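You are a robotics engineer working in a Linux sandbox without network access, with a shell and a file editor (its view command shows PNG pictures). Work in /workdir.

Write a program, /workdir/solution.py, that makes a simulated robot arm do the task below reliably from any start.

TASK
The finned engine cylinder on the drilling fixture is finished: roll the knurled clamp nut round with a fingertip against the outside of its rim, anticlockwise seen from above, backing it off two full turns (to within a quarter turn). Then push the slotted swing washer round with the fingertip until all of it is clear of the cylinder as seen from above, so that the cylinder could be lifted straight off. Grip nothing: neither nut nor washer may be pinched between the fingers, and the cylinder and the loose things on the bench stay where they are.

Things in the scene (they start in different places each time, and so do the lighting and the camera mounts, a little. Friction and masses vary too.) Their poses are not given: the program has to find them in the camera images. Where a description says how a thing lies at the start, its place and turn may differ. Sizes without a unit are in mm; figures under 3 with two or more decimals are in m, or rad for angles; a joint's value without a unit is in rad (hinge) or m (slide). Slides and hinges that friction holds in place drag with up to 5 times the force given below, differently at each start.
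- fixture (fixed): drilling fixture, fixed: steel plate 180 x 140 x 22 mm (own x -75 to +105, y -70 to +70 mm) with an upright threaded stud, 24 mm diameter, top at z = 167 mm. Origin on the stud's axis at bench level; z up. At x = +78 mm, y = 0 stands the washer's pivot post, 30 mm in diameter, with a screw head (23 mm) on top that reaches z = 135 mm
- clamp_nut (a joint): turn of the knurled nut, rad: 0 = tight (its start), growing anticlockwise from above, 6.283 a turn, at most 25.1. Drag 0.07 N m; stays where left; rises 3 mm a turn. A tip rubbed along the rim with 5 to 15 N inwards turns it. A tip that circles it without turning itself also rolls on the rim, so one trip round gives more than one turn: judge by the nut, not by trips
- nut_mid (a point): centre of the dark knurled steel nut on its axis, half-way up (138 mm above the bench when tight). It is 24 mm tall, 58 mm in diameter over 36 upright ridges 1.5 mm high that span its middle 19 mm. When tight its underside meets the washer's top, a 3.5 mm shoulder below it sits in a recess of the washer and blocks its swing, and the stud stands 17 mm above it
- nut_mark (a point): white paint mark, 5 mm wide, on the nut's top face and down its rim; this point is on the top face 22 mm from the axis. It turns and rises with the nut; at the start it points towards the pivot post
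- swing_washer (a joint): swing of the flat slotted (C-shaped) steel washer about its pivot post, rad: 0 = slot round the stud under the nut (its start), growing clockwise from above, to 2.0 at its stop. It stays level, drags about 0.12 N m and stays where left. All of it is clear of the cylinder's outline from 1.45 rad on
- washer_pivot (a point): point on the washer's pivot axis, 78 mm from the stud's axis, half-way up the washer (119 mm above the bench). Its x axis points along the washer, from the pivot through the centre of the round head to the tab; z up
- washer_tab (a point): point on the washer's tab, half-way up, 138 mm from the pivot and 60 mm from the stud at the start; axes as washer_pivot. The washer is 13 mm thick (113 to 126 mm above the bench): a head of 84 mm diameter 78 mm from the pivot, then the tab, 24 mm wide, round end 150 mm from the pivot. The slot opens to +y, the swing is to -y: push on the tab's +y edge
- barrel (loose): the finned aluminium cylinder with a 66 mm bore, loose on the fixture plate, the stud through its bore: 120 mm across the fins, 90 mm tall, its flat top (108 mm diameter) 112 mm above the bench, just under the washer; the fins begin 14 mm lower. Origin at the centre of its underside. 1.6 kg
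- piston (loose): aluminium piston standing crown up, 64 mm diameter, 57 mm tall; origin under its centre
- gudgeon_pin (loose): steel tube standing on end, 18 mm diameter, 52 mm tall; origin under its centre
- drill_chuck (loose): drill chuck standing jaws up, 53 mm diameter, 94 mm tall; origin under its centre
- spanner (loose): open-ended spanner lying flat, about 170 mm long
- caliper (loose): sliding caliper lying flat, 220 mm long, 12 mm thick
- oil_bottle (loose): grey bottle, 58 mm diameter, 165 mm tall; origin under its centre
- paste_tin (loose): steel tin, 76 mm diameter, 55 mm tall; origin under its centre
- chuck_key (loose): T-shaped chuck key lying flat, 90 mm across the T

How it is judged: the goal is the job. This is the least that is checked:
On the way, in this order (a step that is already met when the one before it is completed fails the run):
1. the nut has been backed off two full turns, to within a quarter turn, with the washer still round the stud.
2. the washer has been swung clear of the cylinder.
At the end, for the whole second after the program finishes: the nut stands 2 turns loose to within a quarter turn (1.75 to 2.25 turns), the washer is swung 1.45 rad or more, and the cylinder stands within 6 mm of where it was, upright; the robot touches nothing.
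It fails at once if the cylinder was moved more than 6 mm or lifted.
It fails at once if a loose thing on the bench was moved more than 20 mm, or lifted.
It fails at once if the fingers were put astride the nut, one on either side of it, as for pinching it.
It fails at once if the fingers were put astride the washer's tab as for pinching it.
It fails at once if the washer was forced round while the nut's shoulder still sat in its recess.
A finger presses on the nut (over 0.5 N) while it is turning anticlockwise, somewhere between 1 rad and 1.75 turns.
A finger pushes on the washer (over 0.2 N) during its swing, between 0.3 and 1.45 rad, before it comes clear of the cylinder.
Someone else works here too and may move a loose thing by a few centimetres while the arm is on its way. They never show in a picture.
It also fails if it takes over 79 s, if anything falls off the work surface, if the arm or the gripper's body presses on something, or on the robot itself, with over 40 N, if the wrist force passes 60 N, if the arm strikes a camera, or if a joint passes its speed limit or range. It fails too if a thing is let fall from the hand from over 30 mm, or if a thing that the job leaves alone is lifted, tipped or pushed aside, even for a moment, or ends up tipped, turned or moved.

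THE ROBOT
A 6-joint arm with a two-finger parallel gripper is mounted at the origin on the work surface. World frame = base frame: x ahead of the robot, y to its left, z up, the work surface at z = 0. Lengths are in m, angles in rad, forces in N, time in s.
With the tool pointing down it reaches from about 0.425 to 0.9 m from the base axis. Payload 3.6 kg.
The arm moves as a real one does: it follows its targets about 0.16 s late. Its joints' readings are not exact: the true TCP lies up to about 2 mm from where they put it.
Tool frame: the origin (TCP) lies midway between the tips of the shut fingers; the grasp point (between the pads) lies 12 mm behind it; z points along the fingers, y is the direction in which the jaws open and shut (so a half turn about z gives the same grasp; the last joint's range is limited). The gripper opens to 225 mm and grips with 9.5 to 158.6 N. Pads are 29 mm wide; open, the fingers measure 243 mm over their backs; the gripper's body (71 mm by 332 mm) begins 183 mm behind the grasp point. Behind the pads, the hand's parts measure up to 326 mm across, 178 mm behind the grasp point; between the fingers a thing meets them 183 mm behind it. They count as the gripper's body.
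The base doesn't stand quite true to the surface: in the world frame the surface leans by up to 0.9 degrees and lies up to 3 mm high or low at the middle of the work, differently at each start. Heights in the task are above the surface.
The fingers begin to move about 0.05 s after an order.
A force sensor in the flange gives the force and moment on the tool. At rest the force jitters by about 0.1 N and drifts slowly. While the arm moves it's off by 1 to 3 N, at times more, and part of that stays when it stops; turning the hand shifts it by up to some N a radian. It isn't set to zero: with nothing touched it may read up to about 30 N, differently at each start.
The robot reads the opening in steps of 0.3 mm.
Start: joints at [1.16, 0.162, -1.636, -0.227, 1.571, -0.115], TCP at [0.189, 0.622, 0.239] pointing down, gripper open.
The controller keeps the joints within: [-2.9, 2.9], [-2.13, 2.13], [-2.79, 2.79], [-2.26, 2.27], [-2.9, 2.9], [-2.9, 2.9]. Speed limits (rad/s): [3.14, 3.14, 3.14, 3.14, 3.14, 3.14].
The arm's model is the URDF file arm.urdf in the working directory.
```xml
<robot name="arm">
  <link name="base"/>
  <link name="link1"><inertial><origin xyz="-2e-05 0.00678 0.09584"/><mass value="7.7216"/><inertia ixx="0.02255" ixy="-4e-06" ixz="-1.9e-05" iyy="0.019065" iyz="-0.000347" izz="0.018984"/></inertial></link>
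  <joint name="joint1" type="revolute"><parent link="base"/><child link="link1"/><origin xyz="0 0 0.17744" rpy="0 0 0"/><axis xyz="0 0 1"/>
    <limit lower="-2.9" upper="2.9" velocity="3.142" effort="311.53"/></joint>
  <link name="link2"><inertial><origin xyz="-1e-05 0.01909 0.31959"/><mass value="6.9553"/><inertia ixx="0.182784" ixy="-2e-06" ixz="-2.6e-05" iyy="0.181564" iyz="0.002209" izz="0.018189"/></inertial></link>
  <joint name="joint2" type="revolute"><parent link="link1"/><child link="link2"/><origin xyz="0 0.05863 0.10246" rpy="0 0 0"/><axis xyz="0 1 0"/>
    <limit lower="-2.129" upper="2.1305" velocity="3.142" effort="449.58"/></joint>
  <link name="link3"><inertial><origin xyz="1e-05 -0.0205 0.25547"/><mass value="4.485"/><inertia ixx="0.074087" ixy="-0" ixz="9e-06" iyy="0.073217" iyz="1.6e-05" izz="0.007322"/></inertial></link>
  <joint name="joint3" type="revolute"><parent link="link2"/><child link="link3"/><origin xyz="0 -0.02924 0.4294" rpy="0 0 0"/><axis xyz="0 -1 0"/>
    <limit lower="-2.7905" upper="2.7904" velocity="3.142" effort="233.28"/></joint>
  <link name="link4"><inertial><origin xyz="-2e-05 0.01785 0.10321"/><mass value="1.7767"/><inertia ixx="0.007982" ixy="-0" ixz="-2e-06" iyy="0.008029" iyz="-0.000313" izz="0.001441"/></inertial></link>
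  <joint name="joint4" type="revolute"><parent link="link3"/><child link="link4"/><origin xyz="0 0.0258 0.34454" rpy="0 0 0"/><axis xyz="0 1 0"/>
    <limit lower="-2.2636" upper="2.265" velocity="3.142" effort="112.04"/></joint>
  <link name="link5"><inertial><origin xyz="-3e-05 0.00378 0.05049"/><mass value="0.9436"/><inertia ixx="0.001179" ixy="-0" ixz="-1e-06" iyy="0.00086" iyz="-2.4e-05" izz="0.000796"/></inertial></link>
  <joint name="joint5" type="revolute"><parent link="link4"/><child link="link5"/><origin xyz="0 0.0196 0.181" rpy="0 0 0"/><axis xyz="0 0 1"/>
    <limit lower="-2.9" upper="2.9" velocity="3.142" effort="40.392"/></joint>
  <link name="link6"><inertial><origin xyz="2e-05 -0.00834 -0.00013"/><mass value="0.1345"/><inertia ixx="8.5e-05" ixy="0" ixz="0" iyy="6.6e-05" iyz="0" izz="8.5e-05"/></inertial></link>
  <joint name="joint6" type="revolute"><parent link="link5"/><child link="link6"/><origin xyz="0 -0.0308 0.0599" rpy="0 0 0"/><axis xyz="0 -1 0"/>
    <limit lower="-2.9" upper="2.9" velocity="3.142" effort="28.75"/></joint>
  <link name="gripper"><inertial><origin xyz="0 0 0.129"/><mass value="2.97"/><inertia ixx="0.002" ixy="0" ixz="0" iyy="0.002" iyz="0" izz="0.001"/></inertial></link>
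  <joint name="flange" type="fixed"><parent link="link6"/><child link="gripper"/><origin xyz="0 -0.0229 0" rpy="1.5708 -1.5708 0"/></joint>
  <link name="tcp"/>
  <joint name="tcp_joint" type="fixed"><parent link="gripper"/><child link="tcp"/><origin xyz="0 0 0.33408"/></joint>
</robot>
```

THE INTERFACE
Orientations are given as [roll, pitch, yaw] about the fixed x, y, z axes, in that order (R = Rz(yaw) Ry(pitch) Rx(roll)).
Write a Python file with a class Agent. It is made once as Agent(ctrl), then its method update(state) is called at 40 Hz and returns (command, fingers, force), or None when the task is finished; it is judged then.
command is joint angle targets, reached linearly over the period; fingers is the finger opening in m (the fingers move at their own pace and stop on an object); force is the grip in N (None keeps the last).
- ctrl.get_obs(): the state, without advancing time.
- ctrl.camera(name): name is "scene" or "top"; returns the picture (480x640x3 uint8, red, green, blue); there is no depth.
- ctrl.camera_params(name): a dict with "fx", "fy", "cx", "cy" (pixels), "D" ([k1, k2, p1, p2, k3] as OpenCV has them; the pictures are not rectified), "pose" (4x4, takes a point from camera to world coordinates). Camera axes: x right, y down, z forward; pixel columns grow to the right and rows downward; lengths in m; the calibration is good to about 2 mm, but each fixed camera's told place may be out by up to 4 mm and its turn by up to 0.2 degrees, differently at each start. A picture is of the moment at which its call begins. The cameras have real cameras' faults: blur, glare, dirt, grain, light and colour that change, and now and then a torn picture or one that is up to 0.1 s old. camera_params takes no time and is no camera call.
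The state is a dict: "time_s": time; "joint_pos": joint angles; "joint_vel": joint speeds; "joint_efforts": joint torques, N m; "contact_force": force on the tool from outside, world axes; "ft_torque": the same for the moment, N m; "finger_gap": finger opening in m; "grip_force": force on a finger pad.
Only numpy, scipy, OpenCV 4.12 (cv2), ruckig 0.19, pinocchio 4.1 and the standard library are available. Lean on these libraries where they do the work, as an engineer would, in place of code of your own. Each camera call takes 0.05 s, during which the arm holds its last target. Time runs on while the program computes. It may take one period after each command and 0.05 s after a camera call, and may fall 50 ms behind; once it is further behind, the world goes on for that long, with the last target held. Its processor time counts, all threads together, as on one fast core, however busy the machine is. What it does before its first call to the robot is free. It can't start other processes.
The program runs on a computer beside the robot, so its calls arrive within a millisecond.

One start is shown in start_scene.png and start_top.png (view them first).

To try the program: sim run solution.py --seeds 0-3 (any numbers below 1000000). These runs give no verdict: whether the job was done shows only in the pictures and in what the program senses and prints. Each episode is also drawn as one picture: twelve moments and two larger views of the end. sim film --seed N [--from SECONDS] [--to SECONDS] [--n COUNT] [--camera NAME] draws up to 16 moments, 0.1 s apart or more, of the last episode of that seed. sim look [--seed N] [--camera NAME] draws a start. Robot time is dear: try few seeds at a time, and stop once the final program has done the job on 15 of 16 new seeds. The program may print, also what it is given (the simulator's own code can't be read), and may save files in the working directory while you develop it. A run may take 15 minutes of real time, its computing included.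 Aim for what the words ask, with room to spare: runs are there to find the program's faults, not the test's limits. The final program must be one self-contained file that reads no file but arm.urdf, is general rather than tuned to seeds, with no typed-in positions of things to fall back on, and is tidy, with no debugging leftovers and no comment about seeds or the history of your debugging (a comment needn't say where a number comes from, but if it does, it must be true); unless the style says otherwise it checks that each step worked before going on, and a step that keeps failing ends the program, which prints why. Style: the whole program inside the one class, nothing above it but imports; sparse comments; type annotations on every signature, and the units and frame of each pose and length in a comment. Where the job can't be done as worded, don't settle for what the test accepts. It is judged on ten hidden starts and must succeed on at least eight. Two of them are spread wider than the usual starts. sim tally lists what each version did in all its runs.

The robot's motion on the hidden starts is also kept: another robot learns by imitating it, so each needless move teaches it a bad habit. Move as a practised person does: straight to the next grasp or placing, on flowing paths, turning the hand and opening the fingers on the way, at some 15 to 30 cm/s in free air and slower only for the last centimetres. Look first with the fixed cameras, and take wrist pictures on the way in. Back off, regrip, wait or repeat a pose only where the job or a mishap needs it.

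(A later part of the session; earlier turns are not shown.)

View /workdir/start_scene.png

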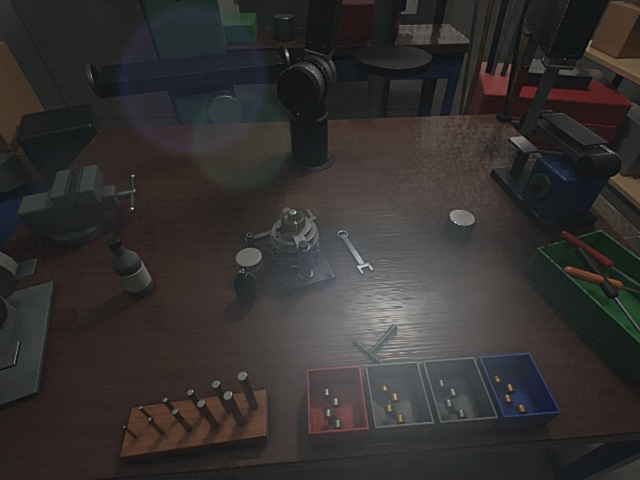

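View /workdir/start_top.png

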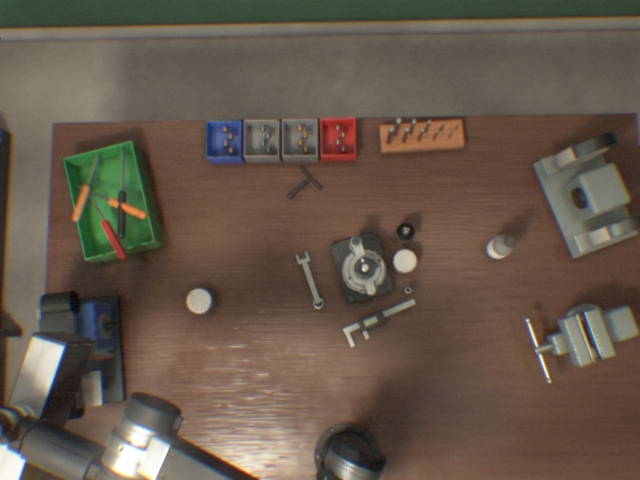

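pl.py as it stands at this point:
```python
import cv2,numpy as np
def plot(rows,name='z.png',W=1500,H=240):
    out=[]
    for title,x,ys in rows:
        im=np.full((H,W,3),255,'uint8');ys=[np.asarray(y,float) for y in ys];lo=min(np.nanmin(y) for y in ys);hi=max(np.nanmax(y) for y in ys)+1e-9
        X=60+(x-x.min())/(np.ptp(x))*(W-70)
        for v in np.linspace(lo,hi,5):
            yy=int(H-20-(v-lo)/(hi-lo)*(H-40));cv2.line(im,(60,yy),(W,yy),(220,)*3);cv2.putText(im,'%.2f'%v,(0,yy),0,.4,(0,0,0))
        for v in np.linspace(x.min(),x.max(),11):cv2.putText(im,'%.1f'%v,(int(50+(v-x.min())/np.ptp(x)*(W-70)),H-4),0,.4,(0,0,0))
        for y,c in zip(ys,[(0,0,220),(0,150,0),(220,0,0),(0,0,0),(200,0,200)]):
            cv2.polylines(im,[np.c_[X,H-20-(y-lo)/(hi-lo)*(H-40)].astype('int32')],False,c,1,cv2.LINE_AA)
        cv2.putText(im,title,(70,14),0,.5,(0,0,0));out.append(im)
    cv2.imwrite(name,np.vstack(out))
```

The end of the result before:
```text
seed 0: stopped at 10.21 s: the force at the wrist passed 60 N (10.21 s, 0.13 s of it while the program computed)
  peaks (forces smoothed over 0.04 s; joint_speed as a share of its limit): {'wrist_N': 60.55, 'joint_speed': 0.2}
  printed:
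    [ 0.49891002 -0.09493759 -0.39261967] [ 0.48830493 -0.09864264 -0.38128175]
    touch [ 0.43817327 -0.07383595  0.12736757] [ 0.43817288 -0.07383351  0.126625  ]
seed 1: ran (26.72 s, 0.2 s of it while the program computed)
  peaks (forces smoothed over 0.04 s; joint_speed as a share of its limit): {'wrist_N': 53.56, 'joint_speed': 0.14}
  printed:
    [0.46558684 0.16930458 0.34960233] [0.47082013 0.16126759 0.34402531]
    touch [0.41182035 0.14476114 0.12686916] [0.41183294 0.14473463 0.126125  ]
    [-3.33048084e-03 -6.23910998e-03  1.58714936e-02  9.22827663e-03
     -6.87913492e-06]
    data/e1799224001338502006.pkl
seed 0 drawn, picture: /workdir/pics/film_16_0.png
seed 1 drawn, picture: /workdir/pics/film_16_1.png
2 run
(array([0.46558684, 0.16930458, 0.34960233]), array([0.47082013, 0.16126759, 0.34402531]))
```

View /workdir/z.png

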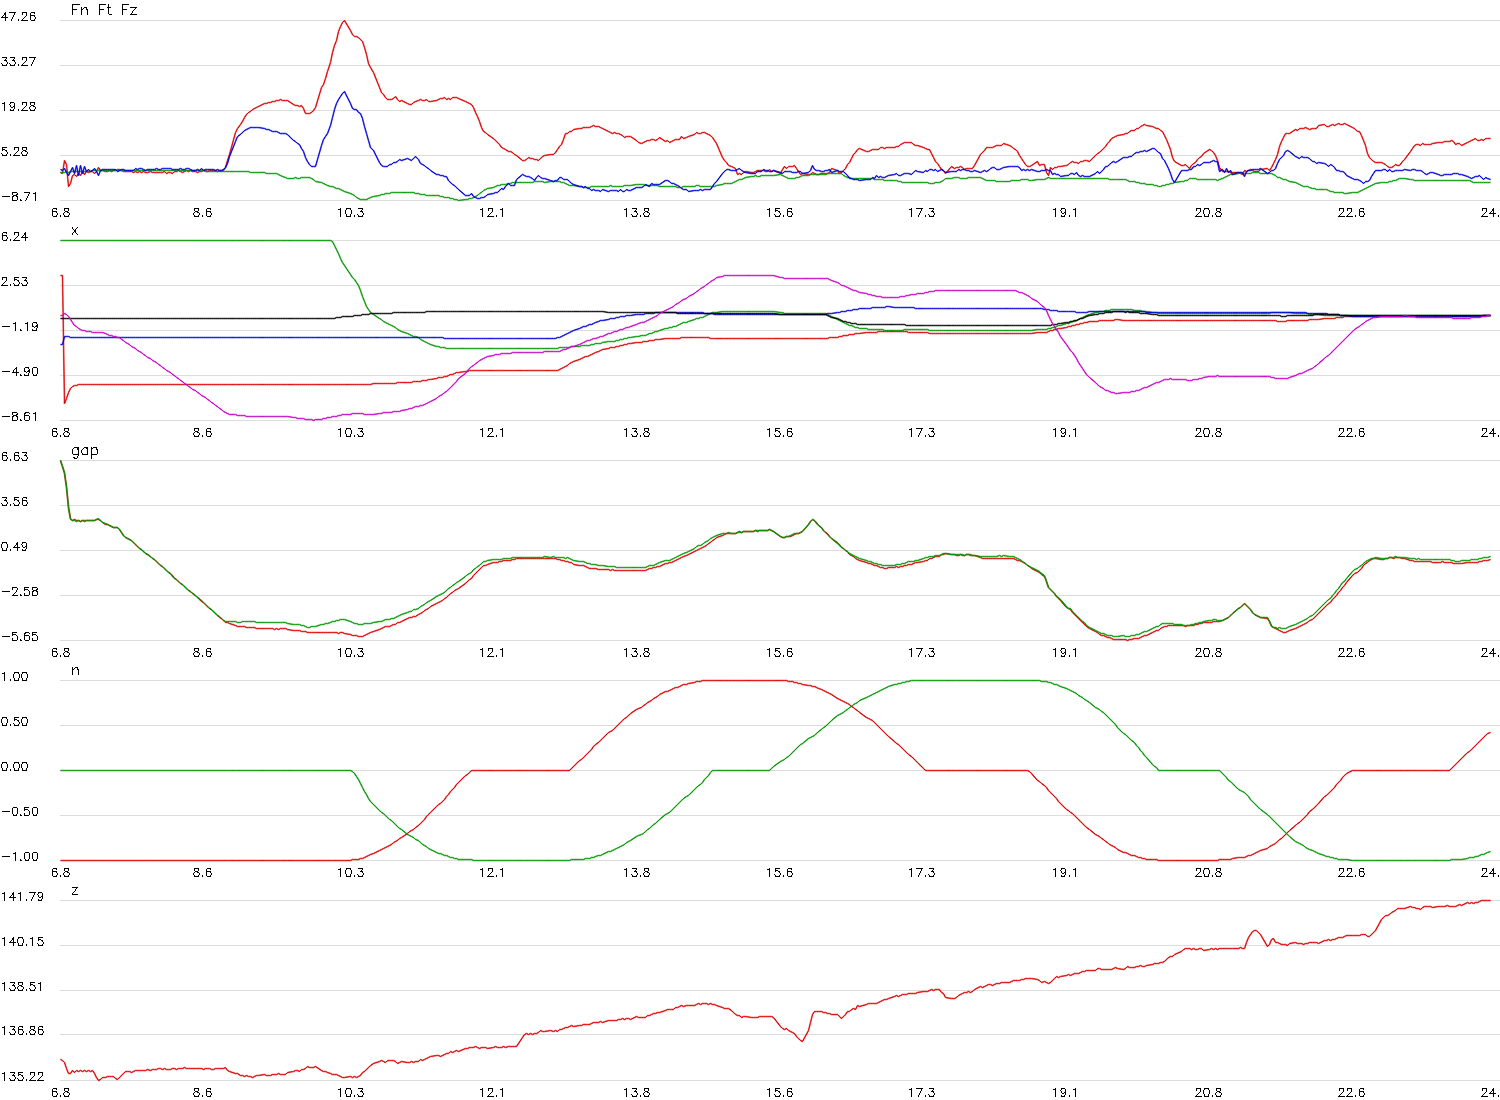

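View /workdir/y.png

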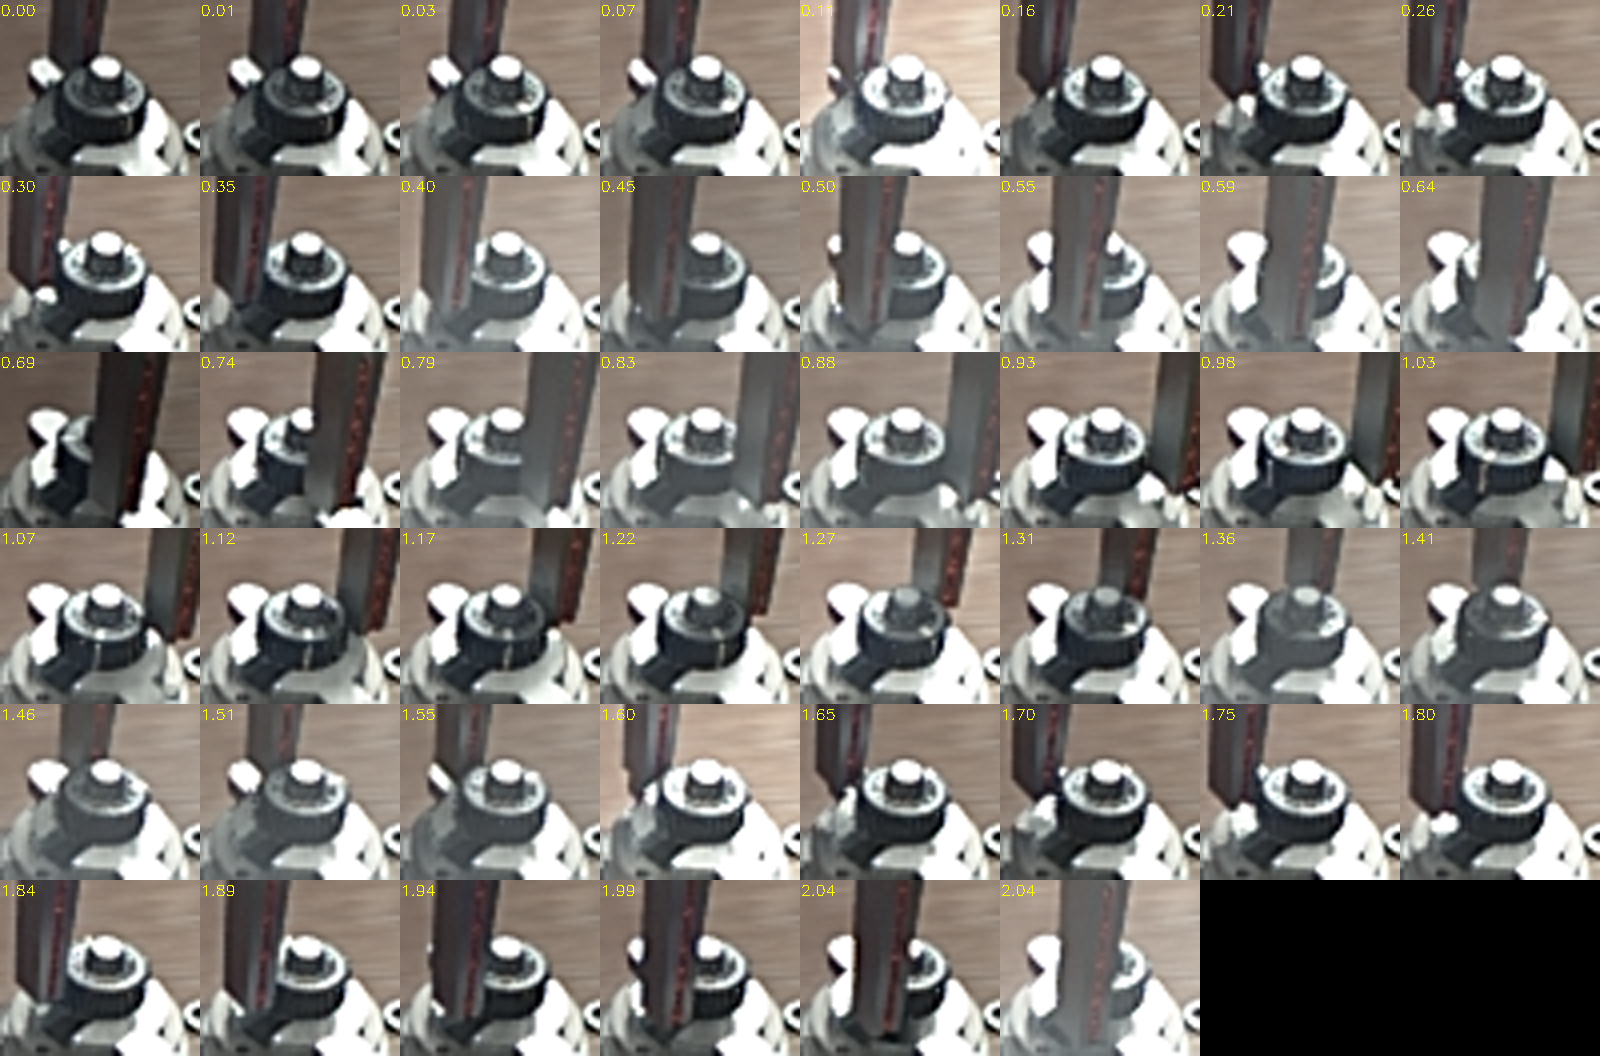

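```bash
cd /workdir; cat > a3.py <<'E'
import pickle,glob,sys,cv2,numpy as np
L,pics,fx,cam=pickle.load(open(sorted(glob.glob('data/e*'))[int(sys.argv[1])],'rb'));X=fx[2]
y=fx[0][2];R=np.array([[np.cos(y),-np.sin(y),0],[np.sin(y),np.cos(y),0],[0,0,1]])
F0=L[L[:,1]==1][0,8:11];F=np.array([np.interp(X[:,0],L[:,0],L[:,8+i]-F0[i]) for i in range(3)]).T@R
im=np.full((1200,1200,3),255,'uint8');P=lambda p:(int(600+p[0]*11000),int(600-p[1]*11000))
for g in np.arange(-.05,.051,.01):cv2.line(im,P((g,-1)),P((g,1)),(220,)*3);cv2.line(im,P((-1,g)),P((1,g)),(220,)*3)
for i,(p,f) in enumerate(zip(X[:,7:9],F[:,:2])):
    c=np.linalg.norm(f)>2.5;cv2.circle(im,P(p),2,((0,0,255) if X[i,1]<.27 else (255,0,0)) if c else (150,150,150),-1)
    if i%3==0:cv2.line(im,P(p),P(p-f*.0006),(0,150,0))
cv2.imwrite('z.png',im)
E
python3 a3.py -1
```

View /workdir/z.png

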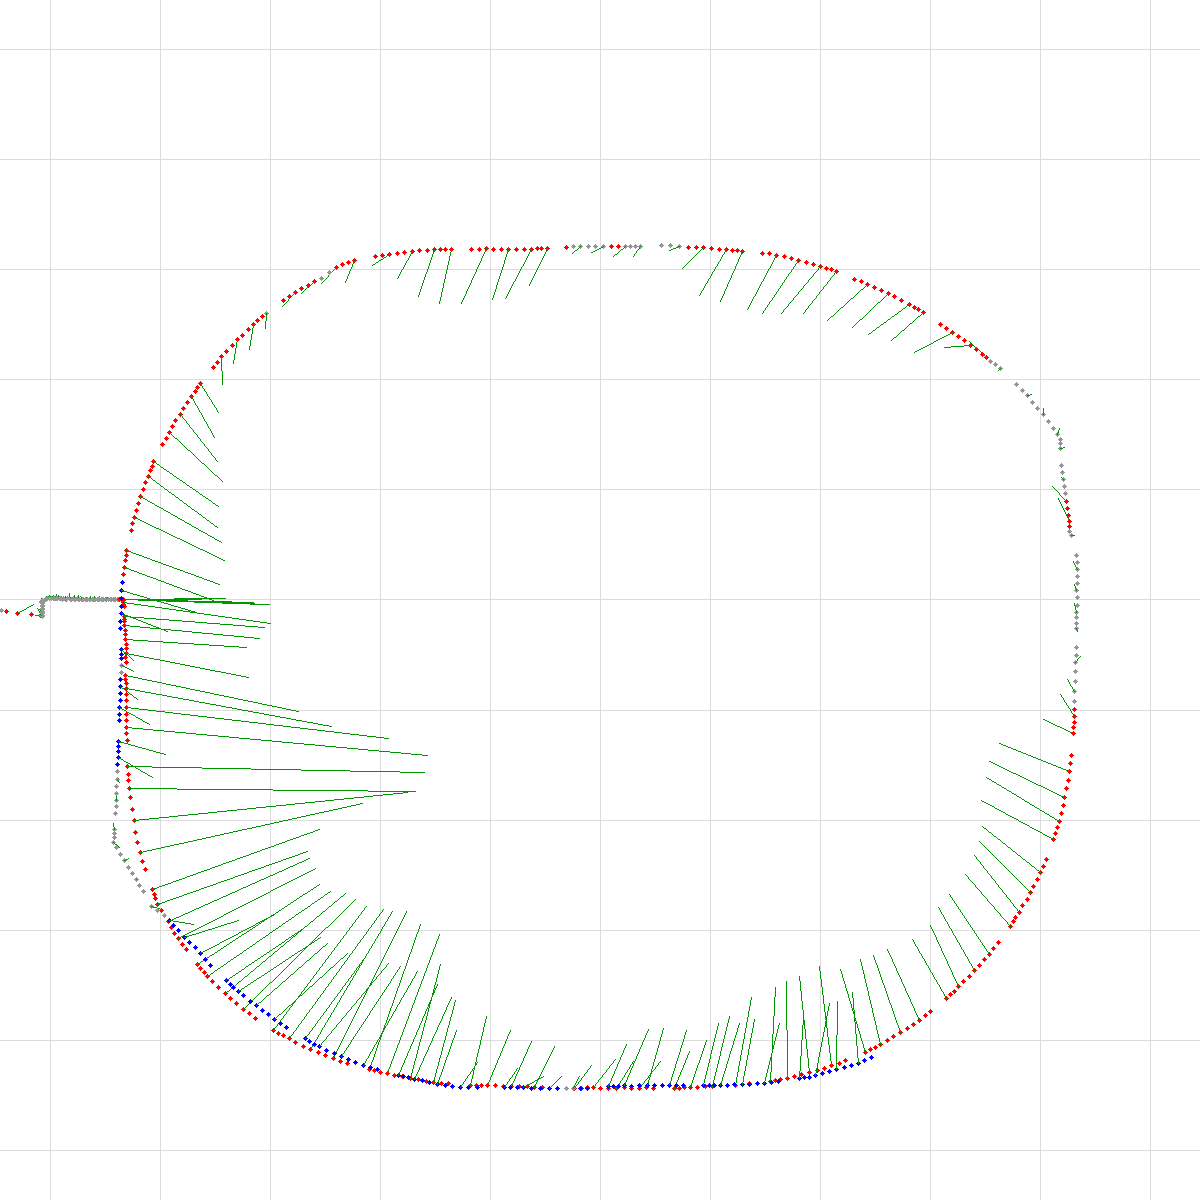

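```bash
cd /workdir; cat > solution.py <<'E'
from collections import deque
from typing import Any, Generator, Iterator, Optional

import cv2
import numpy as np
import pinocchio as pin
from ruckig import InputParameter, Ruckig, Trajectory
from scipy.interpolate import BPoly
from scipy.ndimage import gaussian_filter1d
from scipy.optimize import least_squares


class Agent:
    """Rolls the clamp nut loose with the shut fingertips, then pushes the swing washer clear.

    Units are m, rad, N and s. World frame: the robot's base. Fixture frame: origin on the stud's
    axis at bench level, x towards the pivot post, z up. A pose is [x, y, z, yaw] of the TCP with
    the tool pointing down; a placing is [x, y, yaw] of the fixture in the world frame.
    """

    DT = 0.025
    TIME_LIMIT = 74.0
    JOINT_STIFFNESS = 29.0  # N m/rad for each N m of a joint's rated effort
    TIP = np.array([0.0145, 0.009])  # m, half sizes of the shut tips along tool x and y
    NUT_RADIUS = 0.029  # m
    NUT_RISE = 0.003 / (2 * np.pi)  # m/rad
    NUT_GOAL = 4 * np.pi
    PIVOT = np.array([0.078, 0.0])  # m, fixture frame
    SCREW_TOP = 0.135  # m, fixture frame
    ROLL_HEIGHT = 0.137  # m, fixture frame: the tips against the tight nut
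    PUSH_HEIGHT = 0.119  # m, fixture frame: the tips against the tab
    SWING_GOAL = 1.72

    class Failure(Exception):
        """A step that could not be done."""

    def __init__(self, ctrl: Any) -> None:
        self.ctrl = ctrl
        self.model = pin.buildModelFromUrdf("arm.urdf")
        self.data = self.model.createData()
        self.tcp = self.model.getFrameId("tcp")
        self.cameras = {name: ctrl.camera_params(name) for name in ("top", "scene")}
        self.state = ctrl.get_obs()
        self.joints = np.array(self.state["joint_pos"])
        self.origin = np.zeros(3)  # m, the fixture frame's origin in the world frame
        self.yaw = 0.0
        self.axes = np.eye(3)
        self.target = np.zeros(4)  # last commanded pose, fixture frame
        self.seen = np.zeros(3)  # placing as the scene camera has it
        self.force_zero = np.zeros(3)
        self.steps = self.job()

    def update(self, state: dict) -> Optional[tuple]:
        self.state = state
        try:
            if state["time_s"] > self.TIME_LIMIT:
                raise self.Failure("out of time")
            return next(self.steps, None)
        except self.Failure as why:
            print(f"Stopped: {why}")
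            return None

    # The job

    def job(self) -> Iterator[tuple]:
        self.locate_fixture()
        yield from self.feel_height()
        yield from self.meet_rim()
        yield from self.roll_nut()
        yield from self.swing_washer()

    def feel_height(self) -> Iterator[tuple]:
        """Comes down on the pivot's screw head: the cameras give no height fine enough for the tab."""
        start = self.target[:3]
        head = np.r_[self.PIVOT, self.SCREW_TOP]
        outward = (self.origin + self.axes @ head) * [1, 1, 0] @ self.axes
        # The arm yields most along this slant, so the touch is soft.
        slant = -outward / np.linalg.norm(outward) - [0, 0, 1]
        near = head - 0.008 * slant
        high = near - 0.06 * slant
        yield from self.glide([start, np.r_[(start[:2] + high[:2]) / 2, start[2] + 0.02], high, near],
                              0.0, 0.3, end_speed=0.013)
        if not (yield from self.probe(slant, 0.013, 0.028, np.array([0.0, 0.0, 1.0]))):
            raise self.Failure("the pivot's screw head was not felt where the cameras put it")
        self.shift_origin(np.array([0.0, 0.0, self.tip()[2] - self.SCREW_TOP]))

    def meet_rim(self) -> Iterator[tuple]:
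        start = self.target[:3]
        slant = np.array([-1.0, 0.0, -0.4])
        near = np.array([self.NUT_RADIUS + self.TIP[0], 0.0, self.ROLL_HEIGHT]) - 0.009 * slant
        yield from self.glide([start, start + [0.005, 0, 0.009], near - 0.008 * slant, near],
                              0.0, 0.08, end_speed=0.009)
        if not (yield from self.probe(slant, 0.009, 0.024, np.array([1.0, 0.0, 0.0]))):
            raise self.Failure("the nut's rim was not felt where the cameras put it")

    def roll_nut(self) -> Iterator[tuple]:
        """Circles the nut without turning the hand, leaning on the rim through the arm's own springs."""
        span = np.linspace(-0.016, 0.016, 129)
        centres = np.stack(np.meshgrid(span, span), -1).reshape(-1, 2)  # m, fixture frame
        cost = (centres ** 2).sum(1) / (2 * 0.004 ** 2)
        last = self.tip()
        lead = last[:2]
        speed = drag = rolled = turn = 0.0
        step = 0.001
        looked = 0.0
        while True:
            tip, force = self.tip(), self.force()
            if np.linalg.norm(force) > 40:
                raise self.Failure("the fingertip jammed on the nut")
            if step > 0 and np.linalg.norm(force[:2]) > 3:
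                miss = self.rim_gap(tip[:2] - centres)[0] / 0.0005
                cost += np.log1p(miss ** 2) * step / 0.001
            weight = np.exp(cost.min() - cost)
            weight /= weight.sum()
            centre = weight @ centres
            doubt = np.sqrt(weight @ ((centres - centre) ** 2).sum(1))

            gap, normal = self.rim_gap(tip[:2] - centre)
            along = self.turned(normal, np.pi / 2)
            step = (tip - last)[:2] @ along
            last = tip
            drag += 0.15 * (max(-force[:2] @ along, 0.0) - drag)
            if force[:2] @ normal > 2:
                rolled += step / self.NUT_RADIUS
            turn = rolled
            if rolled - looked > 0.3:
                looked = rolled
                self.dbg_pic(rolled, tip[:2] - centre)
            left = (self.NUT_GOAL - turn) * self.NUT_RADIUS - (lead - tip[:2]) @ along
            self.dbg(rolled, centre, doubt, tip, force[:2] @ normal, drag, force[2], gap, normal, speed)
            if left < 0.0005:
                break

            speed = min(speed + 0.08 * self.DT, np.interp(doubt, [0.001, 0.003], [0.045, 0.018]),
                        np.sqrt(2 * 0.08 * left))
            lead = lead + self.turned(self.rim_gap(lead - centre)[1], np.pi / 2) * speed * self.DT
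            off, normal = self.rim_gap(lead - centre)
            lead = lead - off * normal
            press = np.clip(5 + 1.3 * drag, 10, 15)
            wanted = np.r_[press * normal - drag * self.turned(normal, np.pi / 2), 0.0]
            height = tip[2] + 0.1 * (self.ROLL_HEIGHT + self.NUT_RISE * turn - tip[2])
            yield self.command(np.r_[lead + gap * normal, height] - self.compliance() @ wanted, 0.0)
        self.shift_origin(np.r_[centre, 0.0])

    def swing_washer(self) -> Iterator[tuple]:
        start = self.target[:3]
        beside = self.push_point(-0.05)
        bearing = np.arctan2(start[1], start[0])
        sweep = (np.arctan2(beside[1], beside[0]) - bearing + 2.0) % (2 * np.pi) - 2.0
        sweep -= 2 * np.pi * (sweep > np.pi)
        around = [np.r_[self.turned(np.array([0.072, 0.0]), bearing + share * sweep), start[2] + 0.004]
                  for share in np.linspace(0.1, 0.9, 5)]
        above = self.push_point(-0.12) + [0, 0, 0.02]
        yield from self.glide([start, *around, above, self.push_point(-0.14), beside], 0.05, 0.15, end_speed=0.03)
        for s in self.timing((self.SWING_GOAL + 0.05) * 0.14, 0.14, 0.15, 0.03, 0.0):
            swing = s / 0.14 - 0.05
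            yield self.command(self.push_point(swing), -swing)
        back = self.push_point(self.SWING_GOAL - 0.08)
        yield from self.glide([self.target[:3], back, back + [0, 0, 0.07]], -self.SWING_GOAL, 0.2)
        for _ in range(8):
            yield self.command(self.target[:3], self.target[3])
        self.dbg_pic(99, back[:2])

    def push_point(self, swing: float) -> np.ndarray:
        """TCP (m, fixture frame) with a finger's back flat on the tab of the washer at this swing."""
        return np.r_[self.PIVOT + self.turned(np.array([-0.14, -0.012 - self.TIP[1]]), -swing), self.PUSH_HEIGHT]

    def rim_gap(self, offset: np.ndarray) -> tuple[np.ndarray, np.ndarray]:
        """Gap (m) and outward normal between tips and rim, the TCP at offset (m, fixture axes) from the nut."""
        nearest = offset - np.clip(offset, -self.TIP, self.TIP)
        distance = np.hypot(nearest[..., 0], nearest[..., 1]) + 1e-9
        return distance - self.NUT_RADIUS, nearest / distance[..., None]

    # Motion

    @staticmethod
    def turned(vector: np.ndarray, angle: float) -> np.ndarray:
        c, s = np.cos(angle), np.sin(angle)
        return np.array([[c, -s], [s, c]]) @ vector

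    def hand(self, joints: np.ndarray) -> pin.SE3:
        """Tool frame in the world frame (m)."""
        pin.framesForwardKinematics(self.model, self.data, joints)
        return self.data.oMf[self.tcp].copy()

    def tip(self) -> np.ndarray:
        """Measured TCP (m, fixture frame)."""
        return (self.hand(np.asarray(self.state["joint_pos"])).translation - self.origin) @ self.axes

    def force(self) -> np.ndarray:
        """Force on the tool (N, fixture axes)."""
        return (self.state["contact_force"] - self.force_zero) @ self.axes

    def compliance(self) -> np.ndarray:
        """Give of the TCP under a force (m/N, fixture axes)."""
        jacobian = self.axes.T @ pin.computeFrameJacobian(
            self.model, self.data, self.joints, self.tcp, pin.LOCAL_WORLD_ALIGNED)[:3]
        return jacobian / (self.JOINT_STIFFNESS * self.model.effortLimit) @ jacobian.T

    def shift_origin(self, shift: np.ndarray) -> None:
        """Moves the fixture frame by shift (m, fixture axes), leaving the arm's target where it is."""
        self.origin = self.origin + self.axes @ shift
        self.target = self.target - np.r_[shift, 0.0]

    def command(self, point: np.ndarray, yaw: float) -> tuple:
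        """Order for the TCP at point (m) and yaw, fixture frame, with the fingers shut."""
        self.target = np.r_[point, yaw]
        goal = pin.SE3(pin.rpy.rpyToMatrix(np.pi, 0.0, self.yaw + yaw), self.origin + self.axes @ point)
        joints = self.joints
        for _ in range(3):
            error = pin.log6(self.hand(joints).actInv(goal)).vector
            joints = joints + np.linalg.solve(pin.computeFrameJacobian(self.model, self.data, joints, self.tcp), error)
        if np.any(abs(joints - self.joints) > 0.8 * self.DT * self.model.velocityLimit) or np.any(
                (joints < self.model.lowerPositionLimit) | (joints > self.model.upperPositionLimit)):
            raise self.Failure("the path is out of the arm's reach")
        self.joints = joints
        return joints, 0.0, 60.0

    def timing(self, length: float, speed: float, acceleration: float, start_speed: float,
               end_speed: float) -> list[float]:
        """Distance (m) along a path at each control period."""
        move = InputParameter(1)
        move.current_position, move.target_position = [0.0], [length]
        move.current_velocity, move.target_velocity = [start_speed], [end_speed]
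        move.max_velocity, move.max_acceleration, move.max_jerk = [speed], [acceleration], [4 * acceleration]
        profile = Trajectory(1)
        Ruckig(1).calculate(move, profile)
        times = np.linspace(0, profile.duration, int(np.ceil(profile.duration / self.DT)) + 1)
        return [profile.at_time(t)[0][0] for t in times[1:]]

    def glide(self, points: list[np.ndarray], yaw: float, speed: float, end_speed: float = 0.0) -> Iterator[tuple]:
        """Follows the Bezier curve on these points (m, fixture frame), turning the hand to yaw on the way."""
        path = BPoly(np.array(points)[:, None], [0, 1])(np.linspace(0, 1, 600))
        run = np.r_[0, np.cumsum(np.linalg.norm(np.diff(path, axis=0), axis=1))]
        start_yaw = self.target[3]
        for s in self.timing(run[-1], speed, 0.45, 0.0, end_speed):
            share = min(s / (0.9 * run[-1]), 1.0)
            yield self.command(np.array([np.interp(s, run, axis) for axis in path.T]),
                               start_yaw + (yaw - start_yaw) * share ** 2 * (3 - 2 * share))

    def probe(self, heading: np.ndarray, speed: float, reach: float,
              normal: np.ndarray) -> Generator[tuple, None, bool]:
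        """Creeps on, at most reach (m), until pushed back along normal; directions in fixture axes."""
        recent = deque([self.state["contact_force"]], maxlen=12)
        step = heading / np.linalg.norm(heading) * speed * self.DT
        for _ in range(int(reach / (speed * self.DT))):
            yield self.command(self.target[:3] + step, self.target[3])
            self.force_zero = np.median(recent, axis=0)
            if len(recent) > 4 and self.force() @ normal > 4:
                return True
            recent.append(self.state["contact_force"])
        return False

    # Vision

    def picture(self, name: str) -> np.ndarray:
        return self.ctrl.camera(name).astype(np.float32)

    def lens(self, name: str) -> tuple[np.ndarray, np.ndarray]:
        cam = self.cameras[name]
        return np.array([[cam["fx"], 0, cam["cx"]], [0, cam["fy"], cam["cy"]], [0, 0, 1]]), np.asarray(cam["D"], float)

    def project(self, name: str, points: np.ndarray) -> np.ndarray:
        """Pixels of points (m, world frame)."""
        pose = np.asarray(self.cameras[name]["pose"])
        local = (points.reshape(-1, 3) - pose[:3, 3]) @ pose[:3, :3]
        pixels = cv2.projectPoints(local, np.zeros(3), np.zeros(3), *self.lens(name))[0]
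        return pixels.reshape(*points.shape[:-1], 2).astype(np.float32)

    def sample(self, name: str, image: np.ndarray, points: np.ndarray) -> np.ndarray:
        """The image at a 2D array of points (m, world frame)."""
        return cv2.remap(image, self.project(name, points), None, cv2.INTER_LINEAR, borderMode=cv2.BORDER_REPLICATE)

    def locate_fixture(self) -> None:
        for _ in range(4):
            top, scene = (np.median([self.picture(name) for _ in range(3)], axis=0) for name in ("top", "scene"))
            guess, match = self.search(top)
            above = min((self.fit("top", top, guess + [0, 0, flip]) for flip in (0, np.pi)), key=lambda f: f[1])[0]
            above = self.fit("top", top, above)[0]
            self.seen = self.fit("scene", scene, above)[0]
            differ = self.seen - above
            if match > 0.35 and np.hypot(*differ[:2]) < 0.022 and abs(differ[2]) < 0.12:
                break
        else:
            raise self.Failure("the two cameras do not agree on where the fixture is")
        self.above = above; self.scene0 = scene; self.top0 = top
        # The scene camera is the nearer one, but along x it cannot tell distance from height.
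        x, y, yaw = above + differ * [0.4, 0.65, 0.4]
        self.origin = np.array([x, y, 0.0])
        self.yaw = (yaw + np.pi) % (2 * np.pi) - np.pi
        self.axes = pin.rpy.rpyToMatrix(0.0, 0.0, self.yaw)
        self.target = np.r_[self.tip(), pin.rpy.matrixToRpy(self.hand(self.joints).rotation)[2] - self.yaw]

    def search(self, image: np.ndarray) -> tuple[np.ndarray, float]:
        """Rough placing from the top picture, and how well the fixture's light and dark pattern matched."""
        cell, half = 0.003, 33  # m; cells
        xs, ys = np.arange(0.2, 1.0, cell), np.arange(-0.55, 0.55, cell)  # m, world frame
        plan = self.sample("top", image[..., 1:].mean(2), np.stack(np.meshgrid(xs, ys, [0.13], indexing="ij"), -1)[:, :, 0])
        plan -= cv2.GaussianBlur(plan, (0, 0), 10)
        span = np.arange(-half, half + 1) * cell
        best = (np.zeros(3), -1.0)
        for yaw in np.arange(-np.pi, np.pi, 0.15):
            w = (span[:, None] + 1j * span) * np.exp(-1j * yaw)
            lengthwise = abs(w.real - 0.01) < 0.085
            shade = np.select([abs(w) < 0.011, abs(w) < 0.029, abs(w) < 0.042, lengthwise & (abs(w.imag) < 0.013),
                               abs(w) < 0.058, lengthwise & (abs(w.imag) < 0.07)],
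                              [1, -0.8, 1, 1, 0.7, -1]).astype(np.float32)
            shade = cv2.GaussianBlur(shade, (0, 0), 1) - cv2.GaussianBlur(shade, (0, 0), 10)
            _, match, _, (j, i) = cv2.minMaxLoc(cv2.matchTemplate(plan, shade, cv2.TM_CCOEFF_NORMED))
            if match > best[1]:
                best = (np.array([xs[i + half], ys[j + half], yaw]), match)
        return best

    def rays(self, name: str, placing: np.ndarray, half: int) -> tuple[np.ndarray, np.ndarray]:
        """Pixels round the fixture, and each one's ray as d(x + iy)/dz in the world frame."""
        middle = self.project(name, np.r_[placing[:2], 0.1]).round().astype(int)
        span = np.arange(-half, half + 1)
        pixels = np.clip(np.stack(np.meshgrid(span, span), -1).reshape(-1, 2) + middle, 0, [639, 479])
        flat = cv2.undistortPoints(pixels[:, None].astype(float), *self.lens(name))[:, 0]
        ray = np.c_[flat, np.ones(len(flat))] @ np.asarray(self.cameras[name]["pose"])[:3, :3].T
        return pixels, (ray[:, 0] + 1j * ray[:, 1]) / ray[:, 2]

    def draw(self, name: str, slopes: np.ndarray, placing: np.ndarray, swing: float = 0.0) -> np.ndarray:
        """Share of each ray taken by each part, front to back, the bench last. Lengths: mm, fixture frame."""
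        x, y, z = np.asarray(self.cameras[name]["pose"])[:3, 3]
        foot = (x - placing[0] + 1j * (y - placing[1]) - slopes * z) * np.exp(-1j * placing[2]) * 1000
        slopes = slopes * np.exp(-1j * placing[2])

        def cylinder(at: float, radius: float, low: float, high: float) -> np.ndarray:
            level = np.clip(((at - foot) * slopes.conj()).real / (abs(slopes) ** 2 + 1e-12), low, high)
            return abs(foot + slopes * level - at) - radius

        w = (foot + slopes * 124 - 78) * np.exp(1j * swing) + 78
        washer = np.minimum.reduce([abs(w) - 42, abs(w - np.clip(w.real, -60, 0)) - 12,
                                    abs(w - np.clip(w.real, 0, 78)) - 14])
        washer = np.maximum(washer, -np.maximum(abs(w.real) - 14, w.imag))
        w = foot + slopes * 22
        plate = np.maximum(abs(w.real - 15) - 90, abs(w.imag) - 70)
        outlines = [cylinder(0, 11, 167, 167), cylinder(0, 12, 150, 167), cylinder(0, 29, 150, 150),
                    cylinder(0, 29, 126, 150), cylinder(78, 11.5, 126, 135), washer, cylinder(78, 15, 22, 113),
                    cylinder(0, 54, 112, 112), cylinder(0, 60, 30, 98), plate]
        shares, free = [], 1.0
        for outline in outlines:
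            shares.append(free * (0.5 - 0.5 * np.tanh(outline / 2.5)))
            free = free - shares[-1]
        return np.array(shares + [free]).T

    def fit(self, name: str, image: np.ndarray, placing: np.ndarray) -> tuple[np.ndarray, float]:
        """Refines a placing by drawing the fixture, each part in the colour that suits the picture best."""
        half = 55
        pixels, slopes = self.rays(name, placing, half)
        covered = (self.draw(name, slopes, placing)[:, -1] < 0.5).reshape(2 * half + 1, -1)
        near = cv2.dilate(covered.astype(np.uint8), np.ones((9, 9))).ravel() > 0
        pixels, slopes = pixels[near], slopes[near]
        colours = image[pixels[:, 1], pixels[:, 0]]
        colours = (colours - colours.mean(0)) / (colours.std() + 1e-6)
        ramps = (pixels - pixels.mean(0)) / half

        def misfit(trial: np.ndarray) -> np.ndarray:
            parts = np.c_[self.draw(name, slopes, trial), ramps]
            paints = np.linalg.solve(parts.T @ parts + 1e-3 * np.eye(parts.shape[1]), parts.T @ colours)
            return (parts @ paints - colours).ravel()

        result = least_squares(misfit, placing, x_scale=[0.003, 0.003, 0.05], loss="soft_l1", f_scale=0.3,
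                               max_nfev=15, ftol=1e-4)
        return result.x, float(np.mean(result.fun ** 2))
E
cat > wrap.py <<'E'

import pickle,time,sys
Sol=Agent
class Agent(Sol):
    def __init__(s,c):
        s.log=[];s.X=[];s.pics=[];s.ph=0;s.name='data/r%d.pkl'%time.time_ns();super().__init__(c)
    def dbg(s,*a): s.X.append(np.hstack((s.state['time_s'],)+a))
    def dbg_pic(s,r,t): s.pics.append((r,t,s.ctrl.camera('scene')))
    def feel_height(s):
        s.ph=1;s.o0=s.origin.copy();yield from super().feel_height();s.ph=2
    def roll_nut(s):
        s.ph=3;yield from super().roll_nut();s.ph=4
    def update(s,st):
        r=super().update(st)
        s.log.append(np.r_[st['time_s'],s.ph,s.origin+s.axes@s.target[:3],s.hand(st['joint_pos']).translation,st['contact_force'],s.force()])
        if r is None:
            L=np.array(s.log);print(s.name,'yaw %.2f'%s.yaw,'origin',s.origin.round(4),'top err',((s.above[:2]-s.origin[:2])*1e3).round(1),'scene err',((s.seen[:2]-s.origin[:2])*1e3).round(1),'dyaw %.3f'%(s.seen[2]-s.above[2]))
            pickle.dump(dict(L=L,X=np.array(s.X),pics=s.pics,cams=s.cameras,seen=s.seen,above=s.above,origin=s.origin,yaw=s.yaw,scene0=s.scene0.astype('uint8'),top0=s.top0.astype('uint8')),open(s.name,'wb'))
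        return r
E
cat > a4.py <<'E'
from pl import *
import pickle,glob,sys
rows=[]
for f in sorted(glob.glob('data/r*'))[-int(sys.argv[1]):]:
    d=pickle.load(open(f,'rb'));L,X=d['L'],d['X'];t=X[:,0]
    rows+=[(f+' |F|',L[:,0],[L[:,11],L[:,12],L[:,13]]),('Fn drag Fz',t,X[:,8:11].T),('gap, z, doubt, nx',t,[X[:,11]*1e3,(X[:,7]-.137-X[:,1]*.003/6.283)*1e3,X[:,4]*1e3,X[:,12]])]
plot(rows,H=200)
E
cat solution.py wrap.py > dbg.py; sim run dbg.py --seeds 0-1; python3 a4.py 2
```

View /workdir/z.png

```text
seed 0: ran (31.27 s, 0.23 s of it while the program computed)
  peaks (forces smoothed over 0.04 s; joint_speed as a share of its limit): {'wrist_N': 31.1, 'joint_speed': 0.39}
  printed:
    data/r1799224192776968445.pkl yaw -0.39 origin [ 0.4948 -0.0989  0.0013] top err [4.1 4. ] scene err [-6.5  0.4] dyaw 0.013
seed 1: ran (30.42 s, 0.23 s of it while the program computed)
  peaks (forces smoothed over 0.04 s; joint_speed as a share of its limit): {'wrist_N': 23.32, 'joint_speed': 0.41}
  printed:
    data/r1799224192777081485.pkl yaw 0.35 origin [ 0.4701  0.1591 -0.0005] top err [-4.5 10.2] scene err [1.  2.2] dyaw -0.004
seed 0 drawn, picture: /workdir/pics/film_18_0.png
seed 1 drawn, picture: /workdir/pics/film_18_1.png
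2 run
```

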